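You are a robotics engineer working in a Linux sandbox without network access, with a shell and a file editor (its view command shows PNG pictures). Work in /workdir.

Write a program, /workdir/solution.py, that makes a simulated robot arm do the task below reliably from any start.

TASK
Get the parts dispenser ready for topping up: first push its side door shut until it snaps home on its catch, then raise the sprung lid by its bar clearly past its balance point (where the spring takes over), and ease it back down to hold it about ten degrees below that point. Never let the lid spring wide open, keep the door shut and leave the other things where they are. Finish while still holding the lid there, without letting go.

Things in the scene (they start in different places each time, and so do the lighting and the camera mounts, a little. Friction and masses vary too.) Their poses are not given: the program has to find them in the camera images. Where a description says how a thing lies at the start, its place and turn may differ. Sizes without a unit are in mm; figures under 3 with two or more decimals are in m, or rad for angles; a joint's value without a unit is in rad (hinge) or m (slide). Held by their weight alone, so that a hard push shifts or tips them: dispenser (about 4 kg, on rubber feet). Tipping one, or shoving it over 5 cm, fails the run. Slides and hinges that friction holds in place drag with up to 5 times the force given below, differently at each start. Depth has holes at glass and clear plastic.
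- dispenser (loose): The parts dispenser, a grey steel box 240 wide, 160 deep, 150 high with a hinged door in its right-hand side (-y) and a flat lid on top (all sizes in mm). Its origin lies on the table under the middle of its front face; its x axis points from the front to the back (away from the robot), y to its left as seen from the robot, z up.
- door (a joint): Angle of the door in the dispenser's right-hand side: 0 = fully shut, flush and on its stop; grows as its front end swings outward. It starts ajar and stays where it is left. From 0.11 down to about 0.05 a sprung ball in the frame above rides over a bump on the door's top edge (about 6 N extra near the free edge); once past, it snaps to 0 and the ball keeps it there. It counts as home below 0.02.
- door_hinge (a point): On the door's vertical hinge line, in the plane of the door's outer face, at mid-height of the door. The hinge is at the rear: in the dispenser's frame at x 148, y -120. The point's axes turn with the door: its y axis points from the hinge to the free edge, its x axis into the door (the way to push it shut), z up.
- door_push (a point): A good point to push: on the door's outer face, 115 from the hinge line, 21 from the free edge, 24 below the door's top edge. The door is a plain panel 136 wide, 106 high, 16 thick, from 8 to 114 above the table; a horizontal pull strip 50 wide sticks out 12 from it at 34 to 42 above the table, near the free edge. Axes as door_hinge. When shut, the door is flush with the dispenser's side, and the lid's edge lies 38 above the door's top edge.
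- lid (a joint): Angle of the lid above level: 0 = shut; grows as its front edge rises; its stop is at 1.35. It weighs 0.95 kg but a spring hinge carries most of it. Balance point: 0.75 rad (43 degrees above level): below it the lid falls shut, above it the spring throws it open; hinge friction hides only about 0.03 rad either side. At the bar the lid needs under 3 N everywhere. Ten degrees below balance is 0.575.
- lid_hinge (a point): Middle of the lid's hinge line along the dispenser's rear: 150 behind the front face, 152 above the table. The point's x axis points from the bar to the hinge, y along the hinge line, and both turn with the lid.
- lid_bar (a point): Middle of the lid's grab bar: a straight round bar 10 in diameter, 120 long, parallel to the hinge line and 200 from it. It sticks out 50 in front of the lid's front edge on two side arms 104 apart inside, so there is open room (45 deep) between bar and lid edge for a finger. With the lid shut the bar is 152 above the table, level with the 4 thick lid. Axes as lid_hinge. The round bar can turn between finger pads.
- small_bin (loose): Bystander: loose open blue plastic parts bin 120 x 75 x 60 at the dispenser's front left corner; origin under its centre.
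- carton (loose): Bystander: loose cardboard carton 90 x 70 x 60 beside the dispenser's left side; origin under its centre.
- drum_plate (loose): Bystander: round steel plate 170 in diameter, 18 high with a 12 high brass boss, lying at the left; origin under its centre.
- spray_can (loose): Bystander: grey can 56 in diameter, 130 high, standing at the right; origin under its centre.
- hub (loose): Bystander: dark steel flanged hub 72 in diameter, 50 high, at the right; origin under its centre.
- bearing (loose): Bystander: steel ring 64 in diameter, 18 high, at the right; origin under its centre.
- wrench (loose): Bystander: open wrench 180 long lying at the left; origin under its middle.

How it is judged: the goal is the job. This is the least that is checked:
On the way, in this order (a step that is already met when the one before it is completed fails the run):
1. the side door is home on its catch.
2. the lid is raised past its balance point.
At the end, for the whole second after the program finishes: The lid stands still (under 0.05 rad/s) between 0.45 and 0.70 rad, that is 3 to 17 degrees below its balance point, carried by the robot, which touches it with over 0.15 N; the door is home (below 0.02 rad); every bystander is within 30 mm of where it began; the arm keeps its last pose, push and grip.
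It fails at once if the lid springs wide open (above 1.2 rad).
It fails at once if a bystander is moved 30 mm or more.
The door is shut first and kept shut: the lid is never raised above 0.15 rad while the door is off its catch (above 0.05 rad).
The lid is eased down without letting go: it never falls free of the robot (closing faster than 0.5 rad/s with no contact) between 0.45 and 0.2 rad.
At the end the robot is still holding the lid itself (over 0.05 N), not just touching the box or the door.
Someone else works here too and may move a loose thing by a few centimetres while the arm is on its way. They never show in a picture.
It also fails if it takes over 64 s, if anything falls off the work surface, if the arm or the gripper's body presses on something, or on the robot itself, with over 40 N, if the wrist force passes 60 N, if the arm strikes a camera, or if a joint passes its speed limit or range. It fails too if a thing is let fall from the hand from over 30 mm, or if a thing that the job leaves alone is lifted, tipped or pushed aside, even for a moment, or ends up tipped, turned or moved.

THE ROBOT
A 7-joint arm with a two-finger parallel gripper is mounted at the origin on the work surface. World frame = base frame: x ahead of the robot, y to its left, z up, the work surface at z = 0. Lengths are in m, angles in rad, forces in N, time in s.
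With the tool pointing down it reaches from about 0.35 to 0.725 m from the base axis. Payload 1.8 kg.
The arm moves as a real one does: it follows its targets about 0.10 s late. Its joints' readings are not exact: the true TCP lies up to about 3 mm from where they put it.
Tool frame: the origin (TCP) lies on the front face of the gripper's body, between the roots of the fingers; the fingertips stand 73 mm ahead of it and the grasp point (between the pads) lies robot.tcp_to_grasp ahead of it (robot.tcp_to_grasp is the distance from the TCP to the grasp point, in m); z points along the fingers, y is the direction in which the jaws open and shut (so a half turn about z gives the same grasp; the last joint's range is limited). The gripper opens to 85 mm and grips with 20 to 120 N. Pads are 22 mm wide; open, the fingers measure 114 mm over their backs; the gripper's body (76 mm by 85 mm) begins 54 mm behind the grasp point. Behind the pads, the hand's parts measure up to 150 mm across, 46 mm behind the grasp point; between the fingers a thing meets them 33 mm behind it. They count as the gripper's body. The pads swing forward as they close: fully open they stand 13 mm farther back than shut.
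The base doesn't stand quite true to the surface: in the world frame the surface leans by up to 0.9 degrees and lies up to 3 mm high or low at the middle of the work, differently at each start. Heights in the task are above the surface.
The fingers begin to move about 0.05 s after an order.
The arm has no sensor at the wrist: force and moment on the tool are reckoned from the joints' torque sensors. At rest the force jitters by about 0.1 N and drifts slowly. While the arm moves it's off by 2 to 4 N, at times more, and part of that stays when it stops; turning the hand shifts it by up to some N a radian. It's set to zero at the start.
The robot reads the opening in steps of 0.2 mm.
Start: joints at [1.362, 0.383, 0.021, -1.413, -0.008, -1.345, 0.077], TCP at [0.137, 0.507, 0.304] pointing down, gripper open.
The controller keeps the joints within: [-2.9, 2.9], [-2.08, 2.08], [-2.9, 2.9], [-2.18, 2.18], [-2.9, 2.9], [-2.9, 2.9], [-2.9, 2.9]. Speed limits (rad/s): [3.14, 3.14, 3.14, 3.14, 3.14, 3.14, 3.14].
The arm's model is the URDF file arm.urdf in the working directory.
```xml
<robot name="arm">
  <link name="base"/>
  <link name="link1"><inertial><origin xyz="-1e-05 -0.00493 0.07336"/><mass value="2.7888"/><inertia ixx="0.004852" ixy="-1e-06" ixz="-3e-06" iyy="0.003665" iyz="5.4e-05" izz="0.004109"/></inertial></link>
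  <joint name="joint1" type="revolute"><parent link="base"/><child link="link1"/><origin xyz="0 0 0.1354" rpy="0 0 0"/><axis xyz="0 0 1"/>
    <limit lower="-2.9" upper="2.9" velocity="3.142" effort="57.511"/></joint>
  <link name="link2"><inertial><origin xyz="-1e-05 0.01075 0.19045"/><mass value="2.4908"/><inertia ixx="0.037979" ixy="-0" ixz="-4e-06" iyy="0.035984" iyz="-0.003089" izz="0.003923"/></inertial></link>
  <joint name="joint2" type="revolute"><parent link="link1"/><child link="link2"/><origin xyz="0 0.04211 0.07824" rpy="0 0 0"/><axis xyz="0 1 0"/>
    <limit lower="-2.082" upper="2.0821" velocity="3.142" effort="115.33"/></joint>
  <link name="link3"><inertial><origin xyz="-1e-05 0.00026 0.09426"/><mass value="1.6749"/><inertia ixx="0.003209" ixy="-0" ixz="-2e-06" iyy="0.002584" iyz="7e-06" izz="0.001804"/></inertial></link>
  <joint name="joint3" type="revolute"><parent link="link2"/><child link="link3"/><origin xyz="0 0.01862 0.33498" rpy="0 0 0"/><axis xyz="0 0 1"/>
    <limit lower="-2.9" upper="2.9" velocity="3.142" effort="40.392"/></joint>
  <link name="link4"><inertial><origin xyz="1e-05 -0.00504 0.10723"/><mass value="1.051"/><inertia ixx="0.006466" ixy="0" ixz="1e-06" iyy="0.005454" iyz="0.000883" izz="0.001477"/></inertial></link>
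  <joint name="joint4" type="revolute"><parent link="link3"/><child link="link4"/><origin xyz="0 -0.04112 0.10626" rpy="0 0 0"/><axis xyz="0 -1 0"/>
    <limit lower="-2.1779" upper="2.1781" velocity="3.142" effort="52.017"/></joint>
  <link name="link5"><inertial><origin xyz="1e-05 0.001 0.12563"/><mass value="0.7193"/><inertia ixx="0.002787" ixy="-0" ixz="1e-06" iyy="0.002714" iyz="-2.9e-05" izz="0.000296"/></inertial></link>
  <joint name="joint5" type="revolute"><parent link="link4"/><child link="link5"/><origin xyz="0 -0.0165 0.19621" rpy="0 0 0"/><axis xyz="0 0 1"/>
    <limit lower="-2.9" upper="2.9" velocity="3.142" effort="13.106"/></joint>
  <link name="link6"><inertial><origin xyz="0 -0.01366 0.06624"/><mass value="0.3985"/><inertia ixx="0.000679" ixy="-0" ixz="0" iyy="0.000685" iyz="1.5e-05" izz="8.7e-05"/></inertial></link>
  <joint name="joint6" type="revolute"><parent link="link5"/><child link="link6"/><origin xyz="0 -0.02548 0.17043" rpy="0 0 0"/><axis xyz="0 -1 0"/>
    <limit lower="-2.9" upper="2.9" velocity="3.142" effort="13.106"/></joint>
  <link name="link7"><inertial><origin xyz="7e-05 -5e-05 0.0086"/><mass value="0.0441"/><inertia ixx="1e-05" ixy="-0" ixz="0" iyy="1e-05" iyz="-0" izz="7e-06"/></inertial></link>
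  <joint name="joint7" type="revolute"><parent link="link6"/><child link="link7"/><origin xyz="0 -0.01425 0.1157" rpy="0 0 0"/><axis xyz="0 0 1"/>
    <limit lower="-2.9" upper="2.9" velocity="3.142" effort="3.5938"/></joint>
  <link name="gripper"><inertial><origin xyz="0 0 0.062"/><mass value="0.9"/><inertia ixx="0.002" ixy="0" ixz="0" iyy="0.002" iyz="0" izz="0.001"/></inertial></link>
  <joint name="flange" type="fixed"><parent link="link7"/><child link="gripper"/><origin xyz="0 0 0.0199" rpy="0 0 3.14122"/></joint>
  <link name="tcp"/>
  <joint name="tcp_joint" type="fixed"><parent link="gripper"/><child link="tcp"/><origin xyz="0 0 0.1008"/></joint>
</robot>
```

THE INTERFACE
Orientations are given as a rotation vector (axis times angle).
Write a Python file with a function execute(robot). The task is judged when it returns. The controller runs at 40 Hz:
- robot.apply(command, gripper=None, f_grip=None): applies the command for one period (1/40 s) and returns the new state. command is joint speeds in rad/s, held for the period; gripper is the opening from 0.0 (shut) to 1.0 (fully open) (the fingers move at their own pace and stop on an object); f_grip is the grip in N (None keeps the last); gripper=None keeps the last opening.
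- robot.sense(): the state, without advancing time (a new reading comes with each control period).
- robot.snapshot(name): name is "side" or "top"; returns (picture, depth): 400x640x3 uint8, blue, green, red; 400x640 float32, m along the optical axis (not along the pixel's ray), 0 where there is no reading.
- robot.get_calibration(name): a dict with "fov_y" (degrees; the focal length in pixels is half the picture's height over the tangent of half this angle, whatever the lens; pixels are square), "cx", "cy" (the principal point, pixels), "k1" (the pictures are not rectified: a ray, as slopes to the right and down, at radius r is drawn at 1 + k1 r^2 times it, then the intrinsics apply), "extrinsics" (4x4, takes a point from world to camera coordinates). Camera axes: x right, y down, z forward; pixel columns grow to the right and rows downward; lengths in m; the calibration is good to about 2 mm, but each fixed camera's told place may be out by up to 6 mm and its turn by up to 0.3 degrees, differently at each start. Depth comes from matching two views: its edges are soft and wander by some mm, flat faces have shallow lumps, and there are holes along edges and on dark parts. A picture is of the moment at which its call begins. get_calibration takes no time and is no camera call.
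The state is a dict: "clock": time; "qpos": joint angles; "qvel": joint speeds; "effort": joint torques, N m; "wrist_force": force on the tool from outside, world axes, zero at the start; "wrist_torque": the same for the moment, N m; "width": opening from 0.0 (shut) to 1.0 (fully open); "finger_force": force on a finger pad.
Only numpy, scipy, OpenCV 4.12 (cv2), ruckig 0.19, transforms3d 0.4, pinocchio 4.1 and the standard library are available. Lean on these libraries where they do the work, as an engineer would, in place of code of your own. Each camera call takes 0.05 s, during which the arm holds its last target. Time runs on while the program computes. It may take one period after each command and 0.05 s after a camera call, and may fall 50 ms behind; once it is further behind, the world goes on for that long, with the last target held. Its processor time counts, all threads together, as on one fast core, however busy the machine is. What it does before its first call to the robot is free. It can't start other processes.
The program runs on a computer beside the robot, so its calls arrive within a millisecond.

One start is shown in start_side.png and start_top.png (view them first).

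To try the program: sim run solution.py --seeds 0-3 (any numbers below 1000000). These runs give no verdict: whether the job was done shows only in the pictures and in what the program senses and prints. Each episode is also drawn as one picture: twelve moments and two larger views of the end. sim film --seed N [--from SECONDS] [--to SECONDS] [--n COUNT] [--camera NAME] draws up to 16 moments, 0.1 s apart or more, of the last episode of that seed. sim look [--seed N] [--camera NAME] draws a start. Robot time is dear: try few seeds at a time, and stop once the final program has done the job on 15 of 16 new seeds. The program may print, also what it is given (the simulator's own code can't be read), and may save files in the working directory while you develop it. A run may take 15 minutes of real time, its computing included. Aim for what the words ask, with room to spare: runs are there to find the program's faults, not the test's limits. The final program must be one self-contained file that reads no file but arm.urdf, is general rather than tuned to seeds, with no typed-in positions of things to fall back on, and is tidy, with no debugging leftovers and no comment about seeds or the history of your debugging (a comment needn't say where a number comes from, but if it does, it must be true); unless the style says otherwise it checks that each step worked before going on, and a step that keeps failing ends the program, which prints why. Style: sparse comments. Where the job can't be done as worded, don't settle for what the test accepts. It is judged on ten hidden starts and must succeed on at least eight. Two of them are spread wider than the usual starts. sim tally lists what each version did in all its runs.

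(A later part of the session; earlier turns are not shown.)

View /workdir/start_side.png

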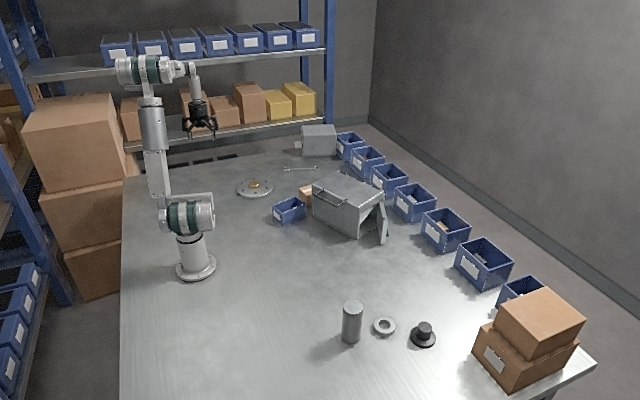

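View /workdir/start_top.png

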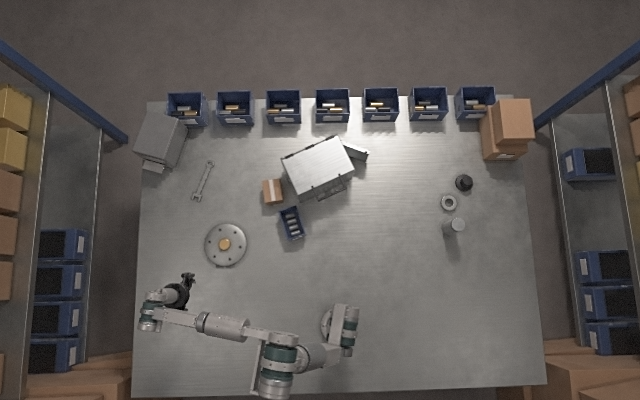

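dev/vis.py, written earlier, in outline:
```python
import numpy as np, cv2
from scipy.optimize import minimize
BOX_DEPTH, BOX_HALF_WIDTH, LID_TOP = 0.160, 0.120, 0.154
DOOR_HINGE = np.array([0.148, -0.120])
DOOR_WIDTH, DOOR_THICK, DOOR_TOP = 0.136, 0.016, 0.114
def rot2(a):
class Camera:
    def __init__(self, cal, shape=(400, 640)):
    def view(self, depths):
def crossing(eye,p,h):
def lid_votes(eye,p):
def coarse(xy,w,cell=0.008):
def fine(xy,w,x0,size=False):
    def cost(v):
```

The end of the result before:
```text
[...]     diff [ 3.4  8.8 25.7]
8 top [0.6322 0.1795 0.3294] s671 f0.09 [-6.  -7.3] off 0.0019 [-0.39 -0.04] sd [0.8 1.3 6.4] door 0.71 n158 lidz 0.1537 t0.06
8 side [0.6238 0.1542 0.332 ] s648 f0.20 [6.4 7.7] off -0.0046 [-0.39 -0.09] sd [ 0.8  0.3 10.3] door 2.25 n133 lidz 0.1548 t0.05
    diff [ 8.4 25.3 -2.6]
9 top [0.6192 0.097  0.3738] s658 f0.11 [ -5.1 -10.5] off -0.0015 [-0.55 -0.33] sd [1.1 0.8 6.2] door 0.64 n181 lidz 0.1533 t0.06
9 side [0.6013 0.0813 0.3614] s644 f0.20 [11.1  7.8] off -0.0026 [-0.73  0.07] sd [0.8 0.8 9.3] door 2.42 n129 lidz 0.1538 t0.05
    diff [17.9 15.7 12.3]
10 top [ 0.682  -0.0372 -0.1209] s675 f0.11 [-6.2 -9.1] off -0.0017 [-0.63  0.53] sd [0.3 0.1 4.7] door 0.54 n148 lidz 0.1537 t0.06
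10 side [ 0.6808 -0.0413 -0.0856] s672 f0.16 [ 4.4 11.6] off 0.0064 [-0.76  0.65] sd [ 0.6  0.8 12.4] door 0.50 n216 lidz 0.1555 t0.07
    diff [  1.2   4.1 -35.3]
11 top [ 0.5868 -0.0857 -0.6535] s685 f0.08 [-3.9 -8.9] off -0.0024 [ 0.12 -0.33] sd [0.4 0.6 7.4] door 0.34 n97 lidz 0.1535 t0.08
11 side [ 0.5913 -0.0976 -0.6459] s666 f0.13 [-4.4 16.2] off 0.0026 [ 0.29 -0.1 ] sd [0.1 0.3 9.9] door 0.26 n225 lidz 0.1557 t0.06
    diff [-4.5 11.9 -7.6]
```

```bash
cd /workdir; cat > dev/ov.py <<'E'
import sys; sys.path.insert(0,'dev')
from vis import *
import pickle
def proj(c,P):
    P=np.array(P,float).copy(); P[:,2]+=(P[:,:2]-(0.55,0))@c.plane[:2]
    E=c.cal["extrinsics"]; q=P@E[:3,:3].T+E[:3,3]; s=q[:,:2]/q[:,2:]
    s=s*(1+c.cal["k1"]*(s**2).sum(1,keepdims=True)); return s*c.focal+(c.cal["cx"],c.cal["cy"])
L=[]
for i in (0,2,3,6,8,11):
    d=pickle.load(open(f"data/g{i}.pkl","rb")); n="top"
    c=Camera(d[n+"_cal"]); eye,p=c.view([s[1] for s in d[n]])
    xy,w=lid_votes(eye,p); x,_,f=fine(xy,w,coarse(xy,w)[0]); a=np.median(door(eye,p,x)[0])
    R=rot2(x[2]); org=x[:2]-R@(.08,0)
    W=lambda P:np.c_[np.array(P)[:,:2]@R.T+org,np.array(P)[:,2]]
    cc=proj(c,W([[.06,-.04,.15]]))[0].astype(int); K=6
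    im=np.mean([s[0] for s in d[n]],0).astype(np.uint8)[cc[1]-50:cc[1]+50,cc[0]-55:cc[0]+55]
    im=cv2.resize(im,None,fx=K,fy=K,interpolation=cv2.INTER_CUBIC)
    e=DOOR_HINGE+.136*np.array([-np.cos(a),-np.sin(a)])
    for P in ([[0,-.12,.154],[0,.12,.154],[.16,.12,.154],[.16,-.12,.154],[0,-.12,.154]],[[-.05,-.06,.152],[-.05,.06,.152]],[[*DOOR_HINGE,.114],[*e,.114]]):
        u=(proj(c,W(P))-(cc-(55,50))+.5)*K
        cv2.polylines(im,[u.astype(np.int32)],False,(0,0,255),1)
    L.append(im)
cv2.imwrite("pics/ov.png",np.vstack([np.hstack(L[:3]),np.hstack(L[3:])]))
E
python3 dev/ov.py
```

View /workdir/pics/ov.png

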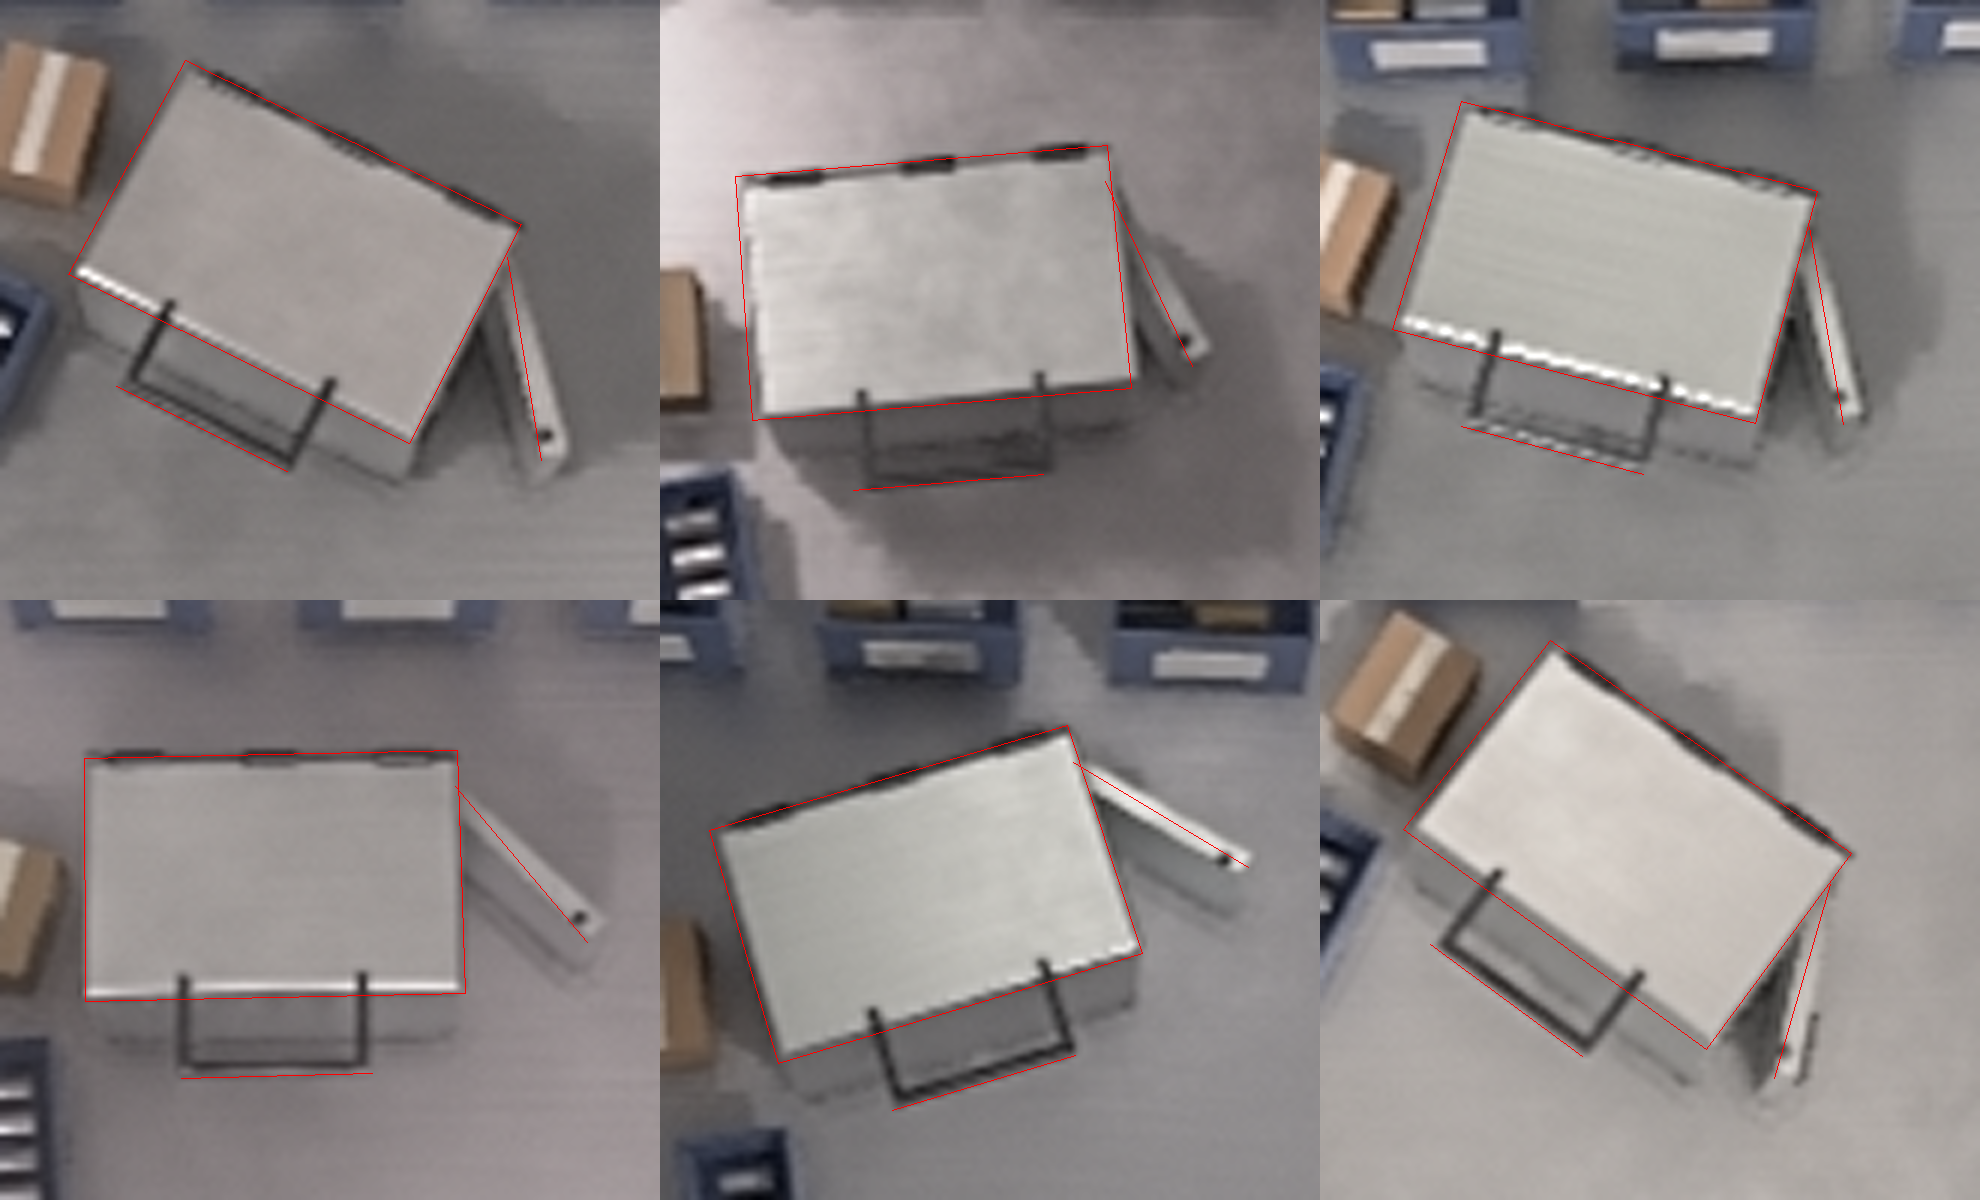

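```bash
cd /workdir; cat > solution.py <<'E'
"""Shut the dispenser's side door, raise its lid past balance and hold it just below."""
from dataclasses import dataclass, replace

import cv2
import numpy as np
import pinocchio as pin
from ruckig import InputParameter, Ruckig, Trajectory
from scipy.optimize import minimize
from scipy.spatial import cKDTree
from scipy.spatial.transform import Rotation

DT = 1 / 40

# Dispenser geometry, in its own frame.
LID_TOP = 0.154
LID_CENTRE = np.array([0.076, 0.0])
LID_HALF = np.array([0.078, 0.116])
LID_HINGE = np.array([0.150, 0.0, 0.152])
BAR_REACH, BAR_RADIUS = 0.200, 0.005
DOOR_HINGE = np.array([0.148, -0.120])
PUSH_RADIUS, PUSH_HEIGHT, FRAME_HEIGHT = 0.105, 0.090, 0.132
LID_RAISED, LID_HELD = 0.93, 0.575

TIP_AHEAD, STROKE, PAD_HALF = 0.073, 0.085, 0.011
STRADDLE, GRIP = 0.040, 20.0
TRAVEL_HEIGHT = 0.24
WORK_MIDDLE = np.array([0.55, 0.0])
X, Y, Z = np.eye(3)
DOWN = np.array([[0.0, 1, 0], [1, 0, 0], [0, 0, -1]])  # jaws along the dispenser's x


class Failed(Exception):
    pass


def turn(axis, angle):
    return Rotation.from_rotvec(axis * angle).as_matrix()


def turn2d(angle):
    return np.array([[np.cos(angle), -np.sin(angle)], [np.sin(angle), np.cos(angle)]])


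def profile(start, goal, speed, accel):
    """Jerk-limited rest-to-rest motion, one row per control period."""
    start, goal = np.atleast_1d(start), np.atleast_1d(goal)
    n = len(start)
    request, motion = InputParameter(n), Trajectory(n)
    request.current_position, request.target_position = list(start), list(goal)
    request.max_velocity, request.max_acceleration = [speed] * n, [accel] * n
    request.max_jerk = [8 * accel] * n
    Ruckig(n).calculate(request, motion)
    times = np.minimum(np.arange(DT, motion.duration + 1.001 * DT, DT), motion.duration)
    return np.array([motion.at_time(t)[0] for t in times])


# ---------------------------------------------------------------- vision

@dataclass
class Dispenser:
    origin: np.ndarray
    axes: np.ndarray
    door: float = 0.0

    def world(self, point):
        return self.origin + self.axes @ point

    def local(self, points):
        return (points - self.origin) @ self.axes

    def shift_from(self, other):
        corners = np.array([[-0.05, 0.06, 0], [0.15, -0.12, 0], [0.0, -0.2, 0]])
        return max(np.linalg.norm(self.world(c) - other.world(c)) for c in corners)


class Camera:
    """Depth camera that gives points over the work area, levelled on the table."""

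    def __init__(self, robot, name):
        self.robot, self.name = robot, name
        cal = robot.get_calibration(name)
        rows, cols = 400, 640
        focal = rows / 2 / np.tan(np.radians(cal["fov_y"]) / 2)
        u, v = np.meshgrid(np.arange(cols), np.arange(rows))
        slope = drawn = np.dstack([u - cal["cx"], v - cal["cy"]]) / focal
        for _ in range(3):
            slope = drawn / (1 + cal["k1"] * (slope ** 2).sum(-1, keepdims=True))
        pose = np.linalg.inv(cal["extrinsics"])
        self.eye = pose[:3, 3]
        self.rays = np.dstack([slope, np.ones((rows, cols))]) @ pose[:3, :3].T
        reach = (0.08 - self.eye[2]) / np.minimum(self.rays[..., 2], -1e-3)
        x, y = (self.eye[i] + self.rays[..., i] * reach for i in range(2))
        self.area = (x > 0.2) & (x < 1.1) & (np.abs(y) < 0.6)
        self.scale, self.lean = 1.0, np.zeros(2)
        self.level()

    def depth(self, frames):
        stack = np.array([self.robot.snapshot(self.name)[1] for _ in range(frames)])
        seen = (stack > 0).sum(0)
        return np.where(seen > frames / 2, stack.sum(0) / np.maximum(seen, 1), 0)

    def level(self):
        """Fit the table: gives its lean and the depth's scale error."""
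        depth = self.depth(2)
        valid = self.area & (depth > 0)
        p = self.eye + self.rays[valid][::3] * depth[valid][::3, None]
        p = p[(p[:, 0] < 0.8) & (np.abs(p[:, 2]) < 0.05)]
        design = np.c_[p[:, :2] - WORK_MIDDLE, np.ones(len(p))]
        keep = np.ones(len(p), bool)
        for tolerance in (0.02, 0.012, 0.008, 0.008, 0.008):
            plane = np.linalg.lstsq(design[keep], p[keep, 2], rcond=None)[0]
            keep = np.abs(design @ plane - p[:, 2]) < tolerance
        self.scale, self.lean = self.eye[2] / (self.eye[2] - plane[2]), plane[:2]

    def table_height(self, xy):
        return (xy - WORK_MIDDLE) @ self.lean

    def points(self, ceiling, frames=4):
        """World points, without those at or next to anything higher than the ceiling."""
        depth = self.depth(frames) * self.scale
        tall = (depth > 0) & (self.eye[2] + self.rays[..., 2] * depth > ceiling)
        hidden = cv2.dilate(tall.astype(np.uint8), np.ones((7, 7), np.uint8)) > 0
        valid = self.area & (depth > 0) & ~hidden
        return self.eye + self.rays[valid] * depth[valid, None]


def search_lid(xy, votes):
    """Best match of the lid's rectangle anywhere on the table, as (x, y, yaw)."""
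    cell, size, corner = 0.008, 150, np.array([0.1, -0.6])
    ij = np.floor((xy - corner) / cell).astype(int)
    inside = ((ij >= 0) & (ij < size)).all(1)
    index = ij[inside] @ (size, 1)
    grid = np.bincount(index, votes[inside], size ** 2)
    grid /= np.maximum(np.bincount(index, minlength=size ** 2), 1)
    grid = grid.reshape(size, size).astype(np.float32)
    span = np.arange(-22, 23) * cell
    offsets = np.dstack(np.meshgrid(span, span, indexing="ij"))
    matches = []
    for yaw in np.arange(-1.4, 1.41, 0.1):
        outside = (np.abs(offsets @ turn2d(yaw)) - LID_HALF).max(-1)
        kernel = np.select([outside < 0, outside < 0.025], [1, -0.5]).astype(np.float32)
        score = cv2.filter2D(grid, -1, kernel, borderType=cv2.BORDER_CONSTANT)
        peak = np.array(np.unravel_index(score.argmax(), score.shape))
        matches.append((score.max(), *(corner + (peak + 0.5) * cell), yaw))
    return np.array(max(matches)[1:])


def fit_lid(xy, votes, guess):
    """Refined (x, y, yaw) of the lid's outline, or None if it is not really there."""
    outside = (np.abs((xy - guess[:2]) @ turn2d(guess[2])) - LID_HALF).max(1)
    interior = votes[outside < -0.01]
    if len(interior) < 400 or interior.mean() < 0.7:
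        return None
    rim = np.abs(outside) < 0.035
    xy, votes, unit = xy[rim], votes[rim], np.array([0.01, 0.01, 0.1])

    def misfit(step):
        pose = guess + step * unit
        beyond = np.abs((xy - pose[:2]) @ turn2d(pose[2])) - LID_HALF
        covered = (0.5 - 0.5 * np.tanh(beyond / 0.004)).prod(1)
        return ((2 * covered - 1 - votes) ** 2).sum()

    fit = minimize(misfit, np.zeros(3), method="BFGS", options={"gtol": 0.01})
    return guess + fit.x * unit if fit.fun < 0.35 * len(votes) else None


def door_angle(points):
    """Angle of the door from its top edge seen from above; 0 if none sticks out."""
    offset = points[:, :2] - DOOR_HINGE
    radius = np.hypot(*offset.T)
    edge = ((radius > 0.07) & (radius < 0.135) & (offset[:, 1] < -0.006)
            & (points[:, 2] > 0.095) & (points[:, 2] < 0.125))
    angles = np.arctan2(-offset[edge, 1], -offset[edge, 0]) + 0.008 / radius[edge]
    angles = angles[angles < 1.7]
    if len(angles) < 12:
        return 0.0
    agree = np.abs(angles[:, None] - angles) < 0.1
    return float(np.median(angles[agree[agree.sum(1).argmax()]]))


def find_dispenser(camera):
    """The dispenser with its lid down, and all points that stand above the table."""
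    for _ in range(3):
        points = camera.points(ceiling=LID_TOP + 0.03)
        table = camera.table_height(points[:, :2])
        height = points[:, 2] - table
        # Each ray votes, where it crosses the lid's plane, on whether it was stopped there.
        rays = points - camera.eye
        xy = camera.eye[:2] + rays[:, :2] * ((table + LID_TOP - camera.eye[2]) / rays[:, 2])[:, None]
        votes = np.clip((height - LID_TOP + 0.016) / 0.008, -1, 1)
        pose = fit_lid(xy, votes, search_lid(xy, votes))
        if pose is None:
            continue
        axes = turn(np.array([camera.lean[1], -camera.lean[0], 0]), 1.0) @ turn(Z, pose[2])
        centre = np.r_[pose[:2], camera.table_height(pose[:2]) + LID_TOP]
        box = Dispenser(centre - axes @ np.r_[LID_CENTRE, LID_TOP], axes)
        box.door = door_angle(box.local(points))
        return box, points[height > 0.03]
    raise Failed("the dispenser is not to be seen")


def lid_angle(cameras, box):
    """Angle of the raised lid, or None if too little of it is in view."""
    points = np.vstack([camera.points(ceiling=0.5, frames=2) for camera in cameras])
    offset = box.local(points) - LID_HINGE
    radius = np.hypot(offset[:, 0], offset[:, 2])
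    panel = (np.abs(offset[:, 1]) < 0.1) & (radius > 0.05) & (radius < 0.13) & (offset[:, 2] > -0.015)
    angles = np.arctan2(offset[panel, 2], -offset[panel, 0])
    return float(np.median(angles)) if len(angles) > 50 else None


# ---------------------------------------------------------------- arm

class Arm:
    """Joint-target control. Poses are those of the point between the shut fingertips."""

    FREE = [0, 1, 3, 4, 5, 6]  # the third joint stays at zero
    LIMITS = np.array([2.9, 2.08, 2.9, 2.18, 2.9, 2.9, 2.9]) - 0.08

    def __init__(self, robot):
        self.robot = robot
        self.model = pin.buildModelFromUrdf("arm.urdf")
        self.data = self.model.createData()
        self.tcp = self.model.getFrameId("tcp")
        self.state = robot.sense()
        self.target = np.array(self.state["qpos"])
        self.force = np.array(self.state["wrist_force"])
        self.opening = None

    def pose(self, q):
        pin.framesForwardKinematics(self.model, self.data, q)
        frame = self.data.oMf[self.tcp]
        return frame.translation + TIP_AHEAD * frame.rotation[:, 2], frame.rotation.copy()

    def tip(self):
        return self.pose(np.array(self.state["qpos"]))[0]

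    def solve(self, position, rotation, seed):
        """Joint angles near the seed for a pose, or None."""
        q = seed.copy()
        q[2] = 0.0
        goal = position - TIP_AHEAD * rotation[:, 2]
        for _ in range(40):
            jacobian = pin.computeFrameJacobian(
                self.model, self.data, q, self.tcp, pin.LOCAL_WORLD_ALIGNED)[:, self.FREE]
            frame = pin.updateFramePlacement(self.model, self.data, self.tcp)
            error = np.r_[goal - frame.translation, pin.log3(rotation @ frame.rotation.T)]
            if np.abs(error).max() < 1e-5:
                return q if (np.abs(q) < self.LIMITS).all() and q[3] < -0.2 else None
            step = np.linalg.solve(jacobian.T @ jacobian + 1e-5 * np.eye(6), jacobian.T @ error)
            q[self.FREE] += step * min(1, 0.4 / np.abs(step).max())
        return None

    def plan(self, poses):
        """Joint angles through the poses, elbow up, or None if one is out of reach."""
        position, rotation = poses[0]
        q = np.array([np.arctan2(position[1], position[0]), 0.45, 0, -1.4, 0, -1.3, 0])
        roll = self.pose(q)[1].T @ rotation
        q[6] = np.arctan2(roll[1, 0] - roll[0, 1], roll[0, 0] + roll[1, 1])
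        path = []
        for pose in poses:
            q = self.solve(*pose, q)
            if q is None:
                return None
            path.append(q)
        return np.array(path)

    def step(self, q):
        speed = np.clip((q - self.target) / DT, -2.0, 2.0)
        self.target = self.target + speed * DT
        self.state = self.robot.apply(speed, gripper=self.opening, f_grip=GRIP)
        self.force = 0.5 * self.force + 0.5 * np.array(self.state["wrist_force"])

    def step_to(self, position, rotation):
        q = self.solve(position, rotation, self.target)
        if q is None:
            raise Failed("the path leaves the arm's reach")
        self.step(q)

    def rest(self, seconds):
        for _ in range(round(seconds / DT)):
            self.step(self.target)

    def gap(self):
        return self.state["width"] * STROKE

    def swing(self, q):
        for waypoint in profile(self.target, q, 1.2, 2.5):
            self.step(waypoint)
        self.rest(0.2)

    def follow(self, path, length, speed, limit=None):
        """Follow path(s), s from 0 to 1. False if a force over the limit stopped it."""
        start = self.force
        for (done,) in profile(0.0, max(length, 1e-6), speed, 0.4):
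            self.step_to(*path(done / max(length, 1e-6)))
            if limit is not None and np.linalg.norm(self.force - start) > limit:
                self.step_to(self.tip(), self.pose(self.target)[1])
                return False
        self.rest(0.15)
        return True

    def line(self, goal, speed=0.15, limit=None):
        start, rotation = self.pose(self.target)
        return self.follow(lambda s: (start + s * (goal - start), rotation),
                           np.linalg.norm(goal - start), speed, limit)

    def nudge(self, offset, speed=0.06):
        self.line(self.pose(self.target)[0] + offset, speed)

    def feel(self, direction, distance, force, speed=0.010):
        """Creep until resisted with the force. Returns the tip's place there, or None."""
        start, rotation = self.pose(self.target)
        unloaded = []
        for done in np.arange(speed * DT, distance, speed * DT):
            self.step_to(start + done * direction, rotation)
            load = -self.force @ direction
            # The force reading shifts once the joints move, so the zero is taken under way.
            if len(unloaded) < 14:
                unloaded.append(load)
                if load - unloaded[0] < force + 5:
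                    continue
            if load - np.median(unloaded[-6:]) > force or load - unloaded[0] > force + 5:
                touched = self.tip()
                self.step_to(start + (done - 0.15 * speed) * direction, rotation)
                return touched
        return None

    def lift_clear(self):
        position = self.pose(self.target)[0]
        self.line(np.r_[position[:2], max(position[2], TRAVEL_HEIGHT)])


def awkwardness(path):
    """Cost of a joint path: stretched or folded elbow, straight wrist, far-turned hand."""
    elbow = -path[:, 3]
    return (5 * max(0, 0.85 - elbow.min()) + 5 * max(0, elbow.max() - 1.95)
            + 3 * max(0, 0.5 - np.abs(path[:, 5]).min()) + 0.1 * np.abs(path[:, 6]).max())


# ---------------------------------------------------------------- door

# The shut hand as spheres (x, y, z, radius) about the fingertips, in tool axes.
HAND = np.array([[0, 0, -0.008, 0.014], [0, 0, -0.028, 0.018], [0, 0, -0.055, 0.022],
                 [0, 0.03, -0.058, 0.02], [0, -0.03, -0.058, 0.02],
                 [0, 0.045, -0.09, 0.022], [0, -0.045, -0.09, 0.022],
                 [0, 0, -0.105, 0.045], [0, 0, -0.15, 0.045]])


def push_point(box, angle):
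    """Where the fingertips are when they touch the door at this angle."""
    xy = DOOR_HINGE + turn2d(angle) @ (-PUSH_RADIUS, -PAD_HALF)
    return box.world(np.r_[xy, PUSH_HEIGHT])


def above(point):
    return np.r_[point[:2], TRAVEL_HEIGHT]


def plan_push(arm, box, obstacles):
    """Hand attitude, start angle and hover joints for the door, clear of what is around."""
    tree, options = cKDTree(obstacles), []
    for lean in (0.0, 0.25, 0.5, 0.75):
        for tilt in (0.6, 0.45):
            for roll in (0, np.pi):
                rotation = box.axes @ turn(Y, -lean) @ turn(X, tilt) @ DOWN @ turn(Z, roll)
                for margin in (0.3, 0.4, 0.5):
                    start = max(box.door, 0.15) + margin
                    tips = [push_point(box, a) for a in np.linspace(start, -0.15, 4)]
                    path = arm.plan([(p, rotation) for p in [above(tips[0]), *tips, above(tips[-1])]])
                    if path is None:
                        continue
                    spheres = tips[0] + HAND[:, :3] @ rotation.T
                    room = min((tree.query(spheres + rise * Z)[0] - HAND[:, 3]).min()
                               for rise in (0, 0.025, 0.05))
                    cost = (awkwardness(path) + 150 * max(0, 0.018 - room)
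                            + lean + margin + 2 * (0.6 - tilt))
                    options.append((cost, rotation, start, path[0]))
    if not options:
        raise Failed("the door is out of reach")
    return min(options, key=lambda option: option[0])[1:]


def reach_door(arm, camera, box, obstacles):
    """Bring the fingertips outside the door, following the dispenser if it is moved."""
    for _ in range(4):
        rotation, start, hover = plan_push(arm, box, obstacles)
        arm.swing(hover)
        seen, around = find_dispenser(camera)
        if seen.shift_from(box) < 0.008:
            arrived = arm.line(push_point(box, start), speed=0.08, limit=10)
            seen, around = find_dispenser(camera)
            if arrived and seen.shift_from(box) < 0.008:
                return box, rotation, start
            arm.lift_clear()
        box, obstacles = replace(seen, door=max(seen.door, box.door)), around
    raise Failed("the hand cannot get outside the door")


def push_door(arm, box, rotation, start):
    """Push the door to its stop. True if it then lies flush with the frame above it."""
    inward, near = box.axes[:, 1], 0.3
    swung = arm.follow(lambda s: (push_point(box, start + s * (near - start)), rotation),
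                       PUSH_RADIUS * (start - near), speed=0.05, limit=14)
    door = arm.feel(inward, 0.055, force=14) if swung else None
    arm.nudge(-0.012 * inward)
    if door is None:
        return False
    arm.nudge((FRAME_HEIGHT - PUSH_HEIGHT) * box.axes[:, 2])
    frame = arm.feel(inward, 0.03, force=8)
    arm.nudge(-0.02 * inward)
    if frame is None:
        return False
    proud = (frame - door) @ inward
    print(f"door stands {1000 * proud:.1f} mm out from its frame")
    return abs(proud) < 0.003


def shut_door(arm, camera):
    arm.opening = 0.0
    box, obstacles = find_dispenser(camera)
    for _ in range(3):
        flush = push_door(arm, *reach_door(arm, camera, box, obstacles))
        arm.lift_clear()
        box, obstacles = find_dispenser(camera)
        if flush and box.door < 0.15:
            return box
    raise Failed("the door does not stay on its catch")


# ---------------------------------------------------------------- lid

@dataclass
class Grip:
    """Hand poses that carry the bar round its hinge. The bar turns between the pads."""
    box: Dispenser
    roll: float
    pitch: float
    pitch_rate: float
    depth: float

    def pose(self, angle):
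        pitch = self.pitch + self.pitch_rate * angle
        rotation = self.box.axes @ turn(Y, -pitch) @ DOWN @ turn(Z, self.roll)
        bar = self.box.world(LID_HINGE + turn(Y, angle) @ (-BAR_REACH * X))
        return bar + self.depth * rotation[:, 2], rotation

    def hover(self):
        tip, rotation = self.pose(0)
        return tip - (TRAVEL_HEIGHT - tip[2]) * rotation[:, 2], rotation

    def shifted(self, offset):
        return replace(self, box=replace(self.box, origin=self.box.origin + offset))


def plan_grip(arm, box):
    depth, options = TIP_AHEAD - arm.robot.tcp_to_grasp, []
    for pitch in (-0.15, 0.0, 0.15):
        for pitch_rate in (0.0, 0.2, 0.4):
            for roll in (0, np.pi):
                grip = Grip(box, roll, pitch, pitch_rate, depth)
                path = arm.plan([grip.hover(), *map(grip.pose, np.linspace(0, LID_RAISED + 0.1, 5))])
                if path is not None:
                    options.append((awkwardness(path) + 4 * abs(pitch) + pitch_rate, grip, path[0]))
    if not options:
        raise Failed("the lid's bar is out of reach")
    return min(options, key=lambda option: option[0])[1:]


def close_on_bar(arm, grip):
    """Find the bar with the front pad, centre on it and grip. None if it is not there."""
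    tip, rotation = grip.pose(0)
    back = rotation[:, 1] * np.sign(rotation[:, 1] @ grip.box.axes[:, 0])
    touched = arm.feel(back, STRADDLE, force=4)
    if touched is None:
        return None
    offset = (touched - tip) @ back - arm.gap() / 2 + BAR_RADIUS
    grip = grip.shifted(offset * back)
    arm.line(grip.pose(0)[0], speed=0.04)
    for gap in np.linspace(STRADDLE, 0, 30):
        arm.opening = gap / STROKE
        arm.rest(DT)
    arm.rest(0.4)
    print(f"bar found {1000 * offset:.1f} mm from where it was seen")
    return grip if holds_bar(arm) else None


def holds_bar(arm):
    return abs(arm.gap() - 2 * BAR_RADIUS) < 0.004 and arm.state["finger_force"] > 3


def take_bar(arm, camera, box):
    arm.opening = STRADDLE / STROKE
    corrections = [0.0, -0.010, 0.010]
    for _ in range(5):
        grip, hover = plan_grip(arm, box)
        arm.swing(hover)
        seen = find_dispenser(camera)[0]
        if seen.shift_from(box) < 0.008:
            grip = grip.shifted(corrections[0] * box.axes[:, 0])
            tip, rotation = grip.pose(0)
            astride = (arm.line(tip - 0.035 * rotation[:, 2], limit=10)
                       and arm.line(tip, speed=0.025, limit=7))
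            seen = find_dispenser(camera)[0]
            if seen.shift_from(box) < 0.008:
                held = close_on_bar(arm, grip) if astride else None
                if held:
                    return held, box
                corrections = corrections[1:] + corrections[:1]
            arm.opening = STRADDLE / STROKE
            arm.rest(0.4)
            arm.lift_clear()
        box = seen
    raise Failed("the lid's bar cannot be gripped")


def move_lid(arm, grip, start, goal):
    """Carry the bar along its arc, giving way to forces that the hinge does not yield to."""
    for (angle,) in profile(start, goal, 0.3, 0.6):
        along = grip.box.axes @ turn(Y, angle) @ Z
        strain = arm.force - (arm.force @ along) * along
        excess = max(0, np.linalg.norm(strain) - 5)
        if excess:
            grip = grip.shifted(0.001 * DT * excess * strain / np.linalg.norm(strain))
        arm.step_to(*grip.pose(angle))
        if not holds_bar(arm):
            raise Failed("the bar slipped from the fingers")
        if np.linalg.norm(arm.force) > 30:
            raise Failed("the lid is jammed")
    arm.rest(0.4)
    return grip


def work_lid(arm, cameras, box):
    grip, box = take_bar(arm, cameras[0], box)
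    angle = 0.0
    for goal in (LID_RAISED, LID_HELD):
        grip, angle = move_lid(arm, grip, angle, goal), goal
        seen = lid_angle(cameras, box)
        print(f"lid moved to {goal:.3f} rad, seen at {seen}")


def execute(robot):
    cv2.setNumThreads(1)
    arm = Arm(robot)
    cameras = [Camera(robot, "top"), Camera(robot, "side")]
    try:
        box = shut_door(arm, cameras[0])
        work_lid(arm, cameras, box)
        print("done: door shut, lid held below its balance point")
    except Failed as reason:
        arm.rest(0.2)
        print(f"stopped: {reason}")
E
cat > dev/fake.py <<'E'
import sys; sys.path.insert(0,'.')
import numpy as np, pickle, time
import solution as S
class Fake:
    tcp_to_grasp=0.0539
    def __init__(s,d): s.d=d; s.k=0
    def get_calibration(s,n): return s.d[n+"_cal"]
    def snapshot(s,n): s.k+=1; return s.d[n][s.k%3]
    def sense(s): return s.d["s"]
if __name__=="__main__":
  np.set_printoptions(precision=2,suppress=True,linewidth=200)
  for i in range(12):
    r=Fake(pickle.load(open(f"data/g{i}.pkl","rb"))); t=time.time()
    arm=S.Arm(r); c=S.Camera(r,"top"); t1=time.time(); box,ob=S.find_dispenser(c); t2=time.time()
    R,st,h=S.plan_push(arm,box,ob); t3=time.time(); g,h2=S.plan_grip(arm,box); t4=time.time()
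    low=min(arm.pose(q)[0][2] for q in S.profile(arm.target,h,1.2,2.5))
    e=arm.plan([(S.above(S.push_point(box,0.2)),R)])[0]
    low2=min(arm.pose(q)[0][2] for q in S.profile(e,h2,1.2,2.5))
    print(i,box.origin,"door %.2f st %.2f"%(box.door,st),box.axes.T@R[:,2],h,"|",g.pitch,g.pitch_rate,h2,"low %.3f %.3f"%(low,low2),np.diff([t,t1,t2,t3,t4]))
E
OMP_NUM_THREADS=1 python3 dev/fake.py
```

```text
0 [0.54 0.05 0.  ] door 0.68 st 0.98 [-0.    0.56 -0.83] [-0.6   0.51  0.   -1.29  0.61 -1.46  1.34] | 0.0 0.0 [ 0.2   0.33  0.   -1.47  0.01 -1.34 -0.89] low 0.219 0.226 [0.05 0.06 0.04 0.01]
1 [ 0.55  0.14 -0.  ] door 0.59 st 0.89 [ 0.56  0.56 -0.6 ] [-0.35  0.75  0.   -1.04  0.94 -1.37  0.44] | 0.0 0.0 [ 0.32  0.39  0.   -1.38  0.   -1.38  1.56] low 0.208 0.211 [0.06 0.06 0.04 0.01]
2 [ 0.48  0.08 -0.  ] door 0.39 st 0.69 [-0.    0.56 -0.83] [-0.4   0.72  0.   -0.94  0.53 -1.77  1.09] | 0.0 0.0 [ 0.25  0.17  0.   -1.67 -0.   -1.28 -1.43] low 0.226 0.235 [0.04 0.06 0.04 0.01]
3 [0.56 0.11 0.  ] door 0.49 st 0.79 [ 0.    0.56 -0.83] [-0.42  0.58  0.   -1.17  0.59 -1.5   1.38] | 0.0 0.0 [ 0.31  0.41  0.   -1.35  0.01 -1.39 -0.96] low 0.220 0.227 [0.03 0.06 0.03 0.01]
4 [0.59 0.06 0.  ] door 0.60 st 0.90 [ 0.2   0.56 -0.8 ] [-0.51  0.64  0.   -1.09  0.67 -1.41  1.09] | 0.0 0.2 [ 0.18  0.41  0.   -1.34  0.01 -1.38 -1.17] low 0.219 0.225 [0.07 0.08 0.03 0.01]
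5 [0.59 0.19 0.  ] door 0.33 st 0.63 [-0.    0.56 -0.83] [-0.26  0.63  0.   -1.09  0.61 -1.49  1.43] | 0.0 0.2 [ 0.41  0.5   0.   -1.22  0.01 -1.42 -0.98] low 0.222 0.226 [0.03 0.09 0.05 0.02]
6 [0.53 0.08 0.  ] door 0.74 st 1.04 [ 0.2   0.56 -0.8 ] [-0.44  0.75  0.   -0.89  0.63 -1.6   1.01] | 0.0 0.0 [ 0.23  0.31  0.   -1.49  0.   -1.35 -1.37] low 0.225 0.227 [0.04 0.06 0.04 0.01]
7 [0.56 0.05 0.  ] door 0.49 st 0.79 [ 0.2   0.56 -0.8 ] [-0.47  0.77  0.   -0.85  0.65 -1.62  0.98] | 0.0 0.0 [ 0.15  0.34  0.   -1.46  0.01 -1.34 -1.45] low 0.224 0.228 [0.03 0.06 0.04 0.01]
8 [ 0.56  0.15 -0.  ] door 0.72 st 1.02 [ 0.56  0.56 -0.6 ] [-0.34  0.78  0.   -0.98  0.94 -1.37  0.47] | 0.0 0.2 [ 0.33  0.4   0.   -1.36  0.   -1.38  1.57] low 0.212 0.211 [0.04 0.06 0.04 0.01]
9 [ 0.55  0.07 -0.  ] door 0.66 st 0.96 [ 0.56  0.56 -0.6 ] [-0.45  0.86  0.   -0.83  0.91 -1.53  0.44] | 0.0 0.0 [ 0.18  0.34  0.   -1.45 -0.   -1.36  1.38] low 0.214 0.214 [0.03 0.06 0.04 0.01]
10 [ 0.6  -0.03 -0.  ] door 0.56 st 0.86 [ 0.4   0.56 -0.72] [-0.62  0.76  0.   -0.92  0.77 -1.42  0.81] | 0.0 0.2 [ 0.02  0.46  0.   -1.27  0.01 -1.42 -1.44] low 0.219 0.220 [0.04 0.08 0.06 0.01]
11 [ 0.52 -0.04  0.  ] door 0.40 st 0.70 [-0.    0.56 -0.83] [-0.76  0.41  0.   -1.44  0.6  -1.4   1.32] | 0.0 0.0 [ 0.06  0.29  0.   -1.52 -0.01 -1.33 -0.86] low 0.221 0.226 [0.04 0.06 0.03 0.01]
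```

```bash
cd /workdir; cat > dev/logrun.py <<'E'
import sys, pickle, numpy as np, os
sys.path.insert(0,"/workdir")
import solution as S
def execute(robot):
    log=[]; orig=S.Arm.step; shots=[]
    def step(self,q):
        orig(self,q); s=self.state
        f=sys._getframe(1); names=[]
        while f and len(names)<4: names.append(f.f_code.co_name); f=f.f_back
        log.append((s["clock"],self.target.copy(),np.array(s["qpos"]),np.array(s["wrist_force"]),s["width"],s["finger_force"],names))
    S.Arm.step=step
    fd=S.find_dispenser; boxes=[]
    def find(c):
        b,o=fd(c); boxes.append((robot.sense()["clock"],b.origin,b.axes,b.door))
        print("  t%.1f box"%boxes[-1][0],np.round(b.origin*1e3,1),"yaw %.3f door %.2f"%(np.arctan2(b.axes[1,0],b.axes[0,0]),b.door)); return b,o
    S.find_dispenser=find
    try: S.execute(robot)
    finally:
        tag="%d_%d"%tuple(np.round(boxes[0][1][:2]*1e3))
        print("log",tag)
        pickle.dump((log,boxes),open(f"data/log_{tag}.pkl","wb"))
E
cat > dev/plot.py <<'E'
import sys; sys.path.insert(0,'.'); sys.path.insert(0,'dev')
import pickle, numpy as np, cv2, solution as S, fake
arm=S.Arm(fake.Fake(pickle.load(open("data/g0.pkl","rb"))))
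def load(tag):
    log,boxes=pickle.load(open(f"data/log_{tag}.pkl","rb"))
    o,A=boxes[-1][1:3]
    t=np.array([l[0] for l in log]); F=np.array([l[3] for l in log])@A
    P=(np.array([arm.pose(l[2])[0] for l in log])-o)@A; C=(np.array([arm.pose(l[1])[0] for l in log])-o)@A
    return log,t,F,P,C
if __name__=="__main__":
  rows=[]
  for tag in sys.argv[1:]:
    log,t,F,P,C=load(tag); W,H=1800,440
    im=np.full((H,W,3),255,np.uint8); X=lambda t:t/max(30,log[-1][0])*W
    for f in range(-20,21,5): cv2.line(im,(0,H//2-f*10),(W,H//2-f*10),(150,)*3 if f==0 else (225,)*3); cv2.putText(im,str(f),(0,H//2-f*10),0,.4,(0,0,0))
    for s in range(0,64,2): cv2.putText(im,str(s),(int(X(s)),H-3),0,.4,(0,0,0))
    last=None;k=0
    for l in log:
        n=[x for x in l[6] if x in("feel","swing","follow","move_lid","close_on_bar")][:1]
        if n and n!=last: last=n;k+=1; cv2.line(im,(int(X(l[0])),0),(int(X(l[0])),H),(200,220,200)); cv2.putText(im,n[0],(int(X(l[0])),12+12*(k%3)),0,.4,(0,0,0))
    for i,c in enumerate([(0,0,255),(0,160,0),(255,0,0)]): cv2.polylines(im,[np.c_[X(t),H//2-F[:,i]*10].astype(np.int32)],False,c)
    cv2.putText(im,tag,(40,60),0,.6,(0,0,0)); rows.append(im)
  cv2.imwrite("pics/f.png",np.vstack(rows))
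E
sim run dev/logrun.py --seeds 0-1; ls pics
```

```text
seed 0: ran (35.13 s, 0.17 s of it while the program computed)
  peaks (forces smoothed over 0.04 s; joint_speed as a share of its limit): {'wrist_N': 20.65, 'joint_speed': 0.39}
  printed:
      t0.5 box [5.394e+02 4.720e+01 5.000e-01] yaw -0.482 door 0.68
      t3.2 box [5.39e+02 4.66e+01 5.00e-01] yaw -0.478 door 0.68
      t5.8 box [5.393e+02 4.680e+01 5.000e-01] yaw -0.473 door 0.67
    door stands -0.2 mm out from its frame
      t17.6 box [5.387e+02 4.620e+01 5.000e-01] yaw -0.474 door 0.00
      t20.6 box [5.373e+02 4.570e+01 5.000e-01] yaw -0.464 door 0.00
      t23.8 box [5.377e+02 4.670e+01 5.000e-01] yaw -0.468 door 0.00
    bar found 0.1 mm from where it was seen
    lid moved to 0.930 rad, seen at 0.9606954881166542
    lid moved to 0.575 rad, seen at 0.6052051638098699
    done: door shut, lid held below its balance point
    log 539_47
seed 1: ran (36.19 s, 0.17 s of it while the program computed)
  peaks (forces smoothed over 0.04 s; joint_speed as a share of its limit): {'wrist_N': 21.91, 'joint_speed': 0.39}
  printed:
      t0.5 box [5.619e+02 1.126e+02 2.000e-01] yaw -0.299 door 0.49
      t3.0 box [5.62e+02 1.12e+02 2.00e-01] yaw -0.298 door 0.48
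      t5.6 box [5.625e+02 1.131e+02 2.000e-01] yaw -0.304 door 0.48
    door stands -0.1 mm out from its frame
      t17.5 box [5.621e+02 1.122e+02 2.000e-01] yaw -0.300 door 0.00
      t20.5 box [5.615e+02 1.126e+02 2.000e-01] yaw -0.296 door 0.00
      t23.6 box [5.617e+02 1.119e+02 2.000e-01] yaw -0.288 door 0.00
    bar found 13.3 mm from where it was seen
    lid moved to 0.930 rad, seen at 0.9606859766771118
    lid moved to 0.575 rad, seen at 0.6394085358285446
    done: door shut, lid held below its balance point
    log 562_113
seed 0 drawn, picture: /workdir/pics/film_14_0.png
seed 1 drawn, picture: /workdir/pics/film_14_1.png
2 run
d.png
film_14_0.png
film_14_1.png
look_1.png
mS.png
mT.png
ov.png
```

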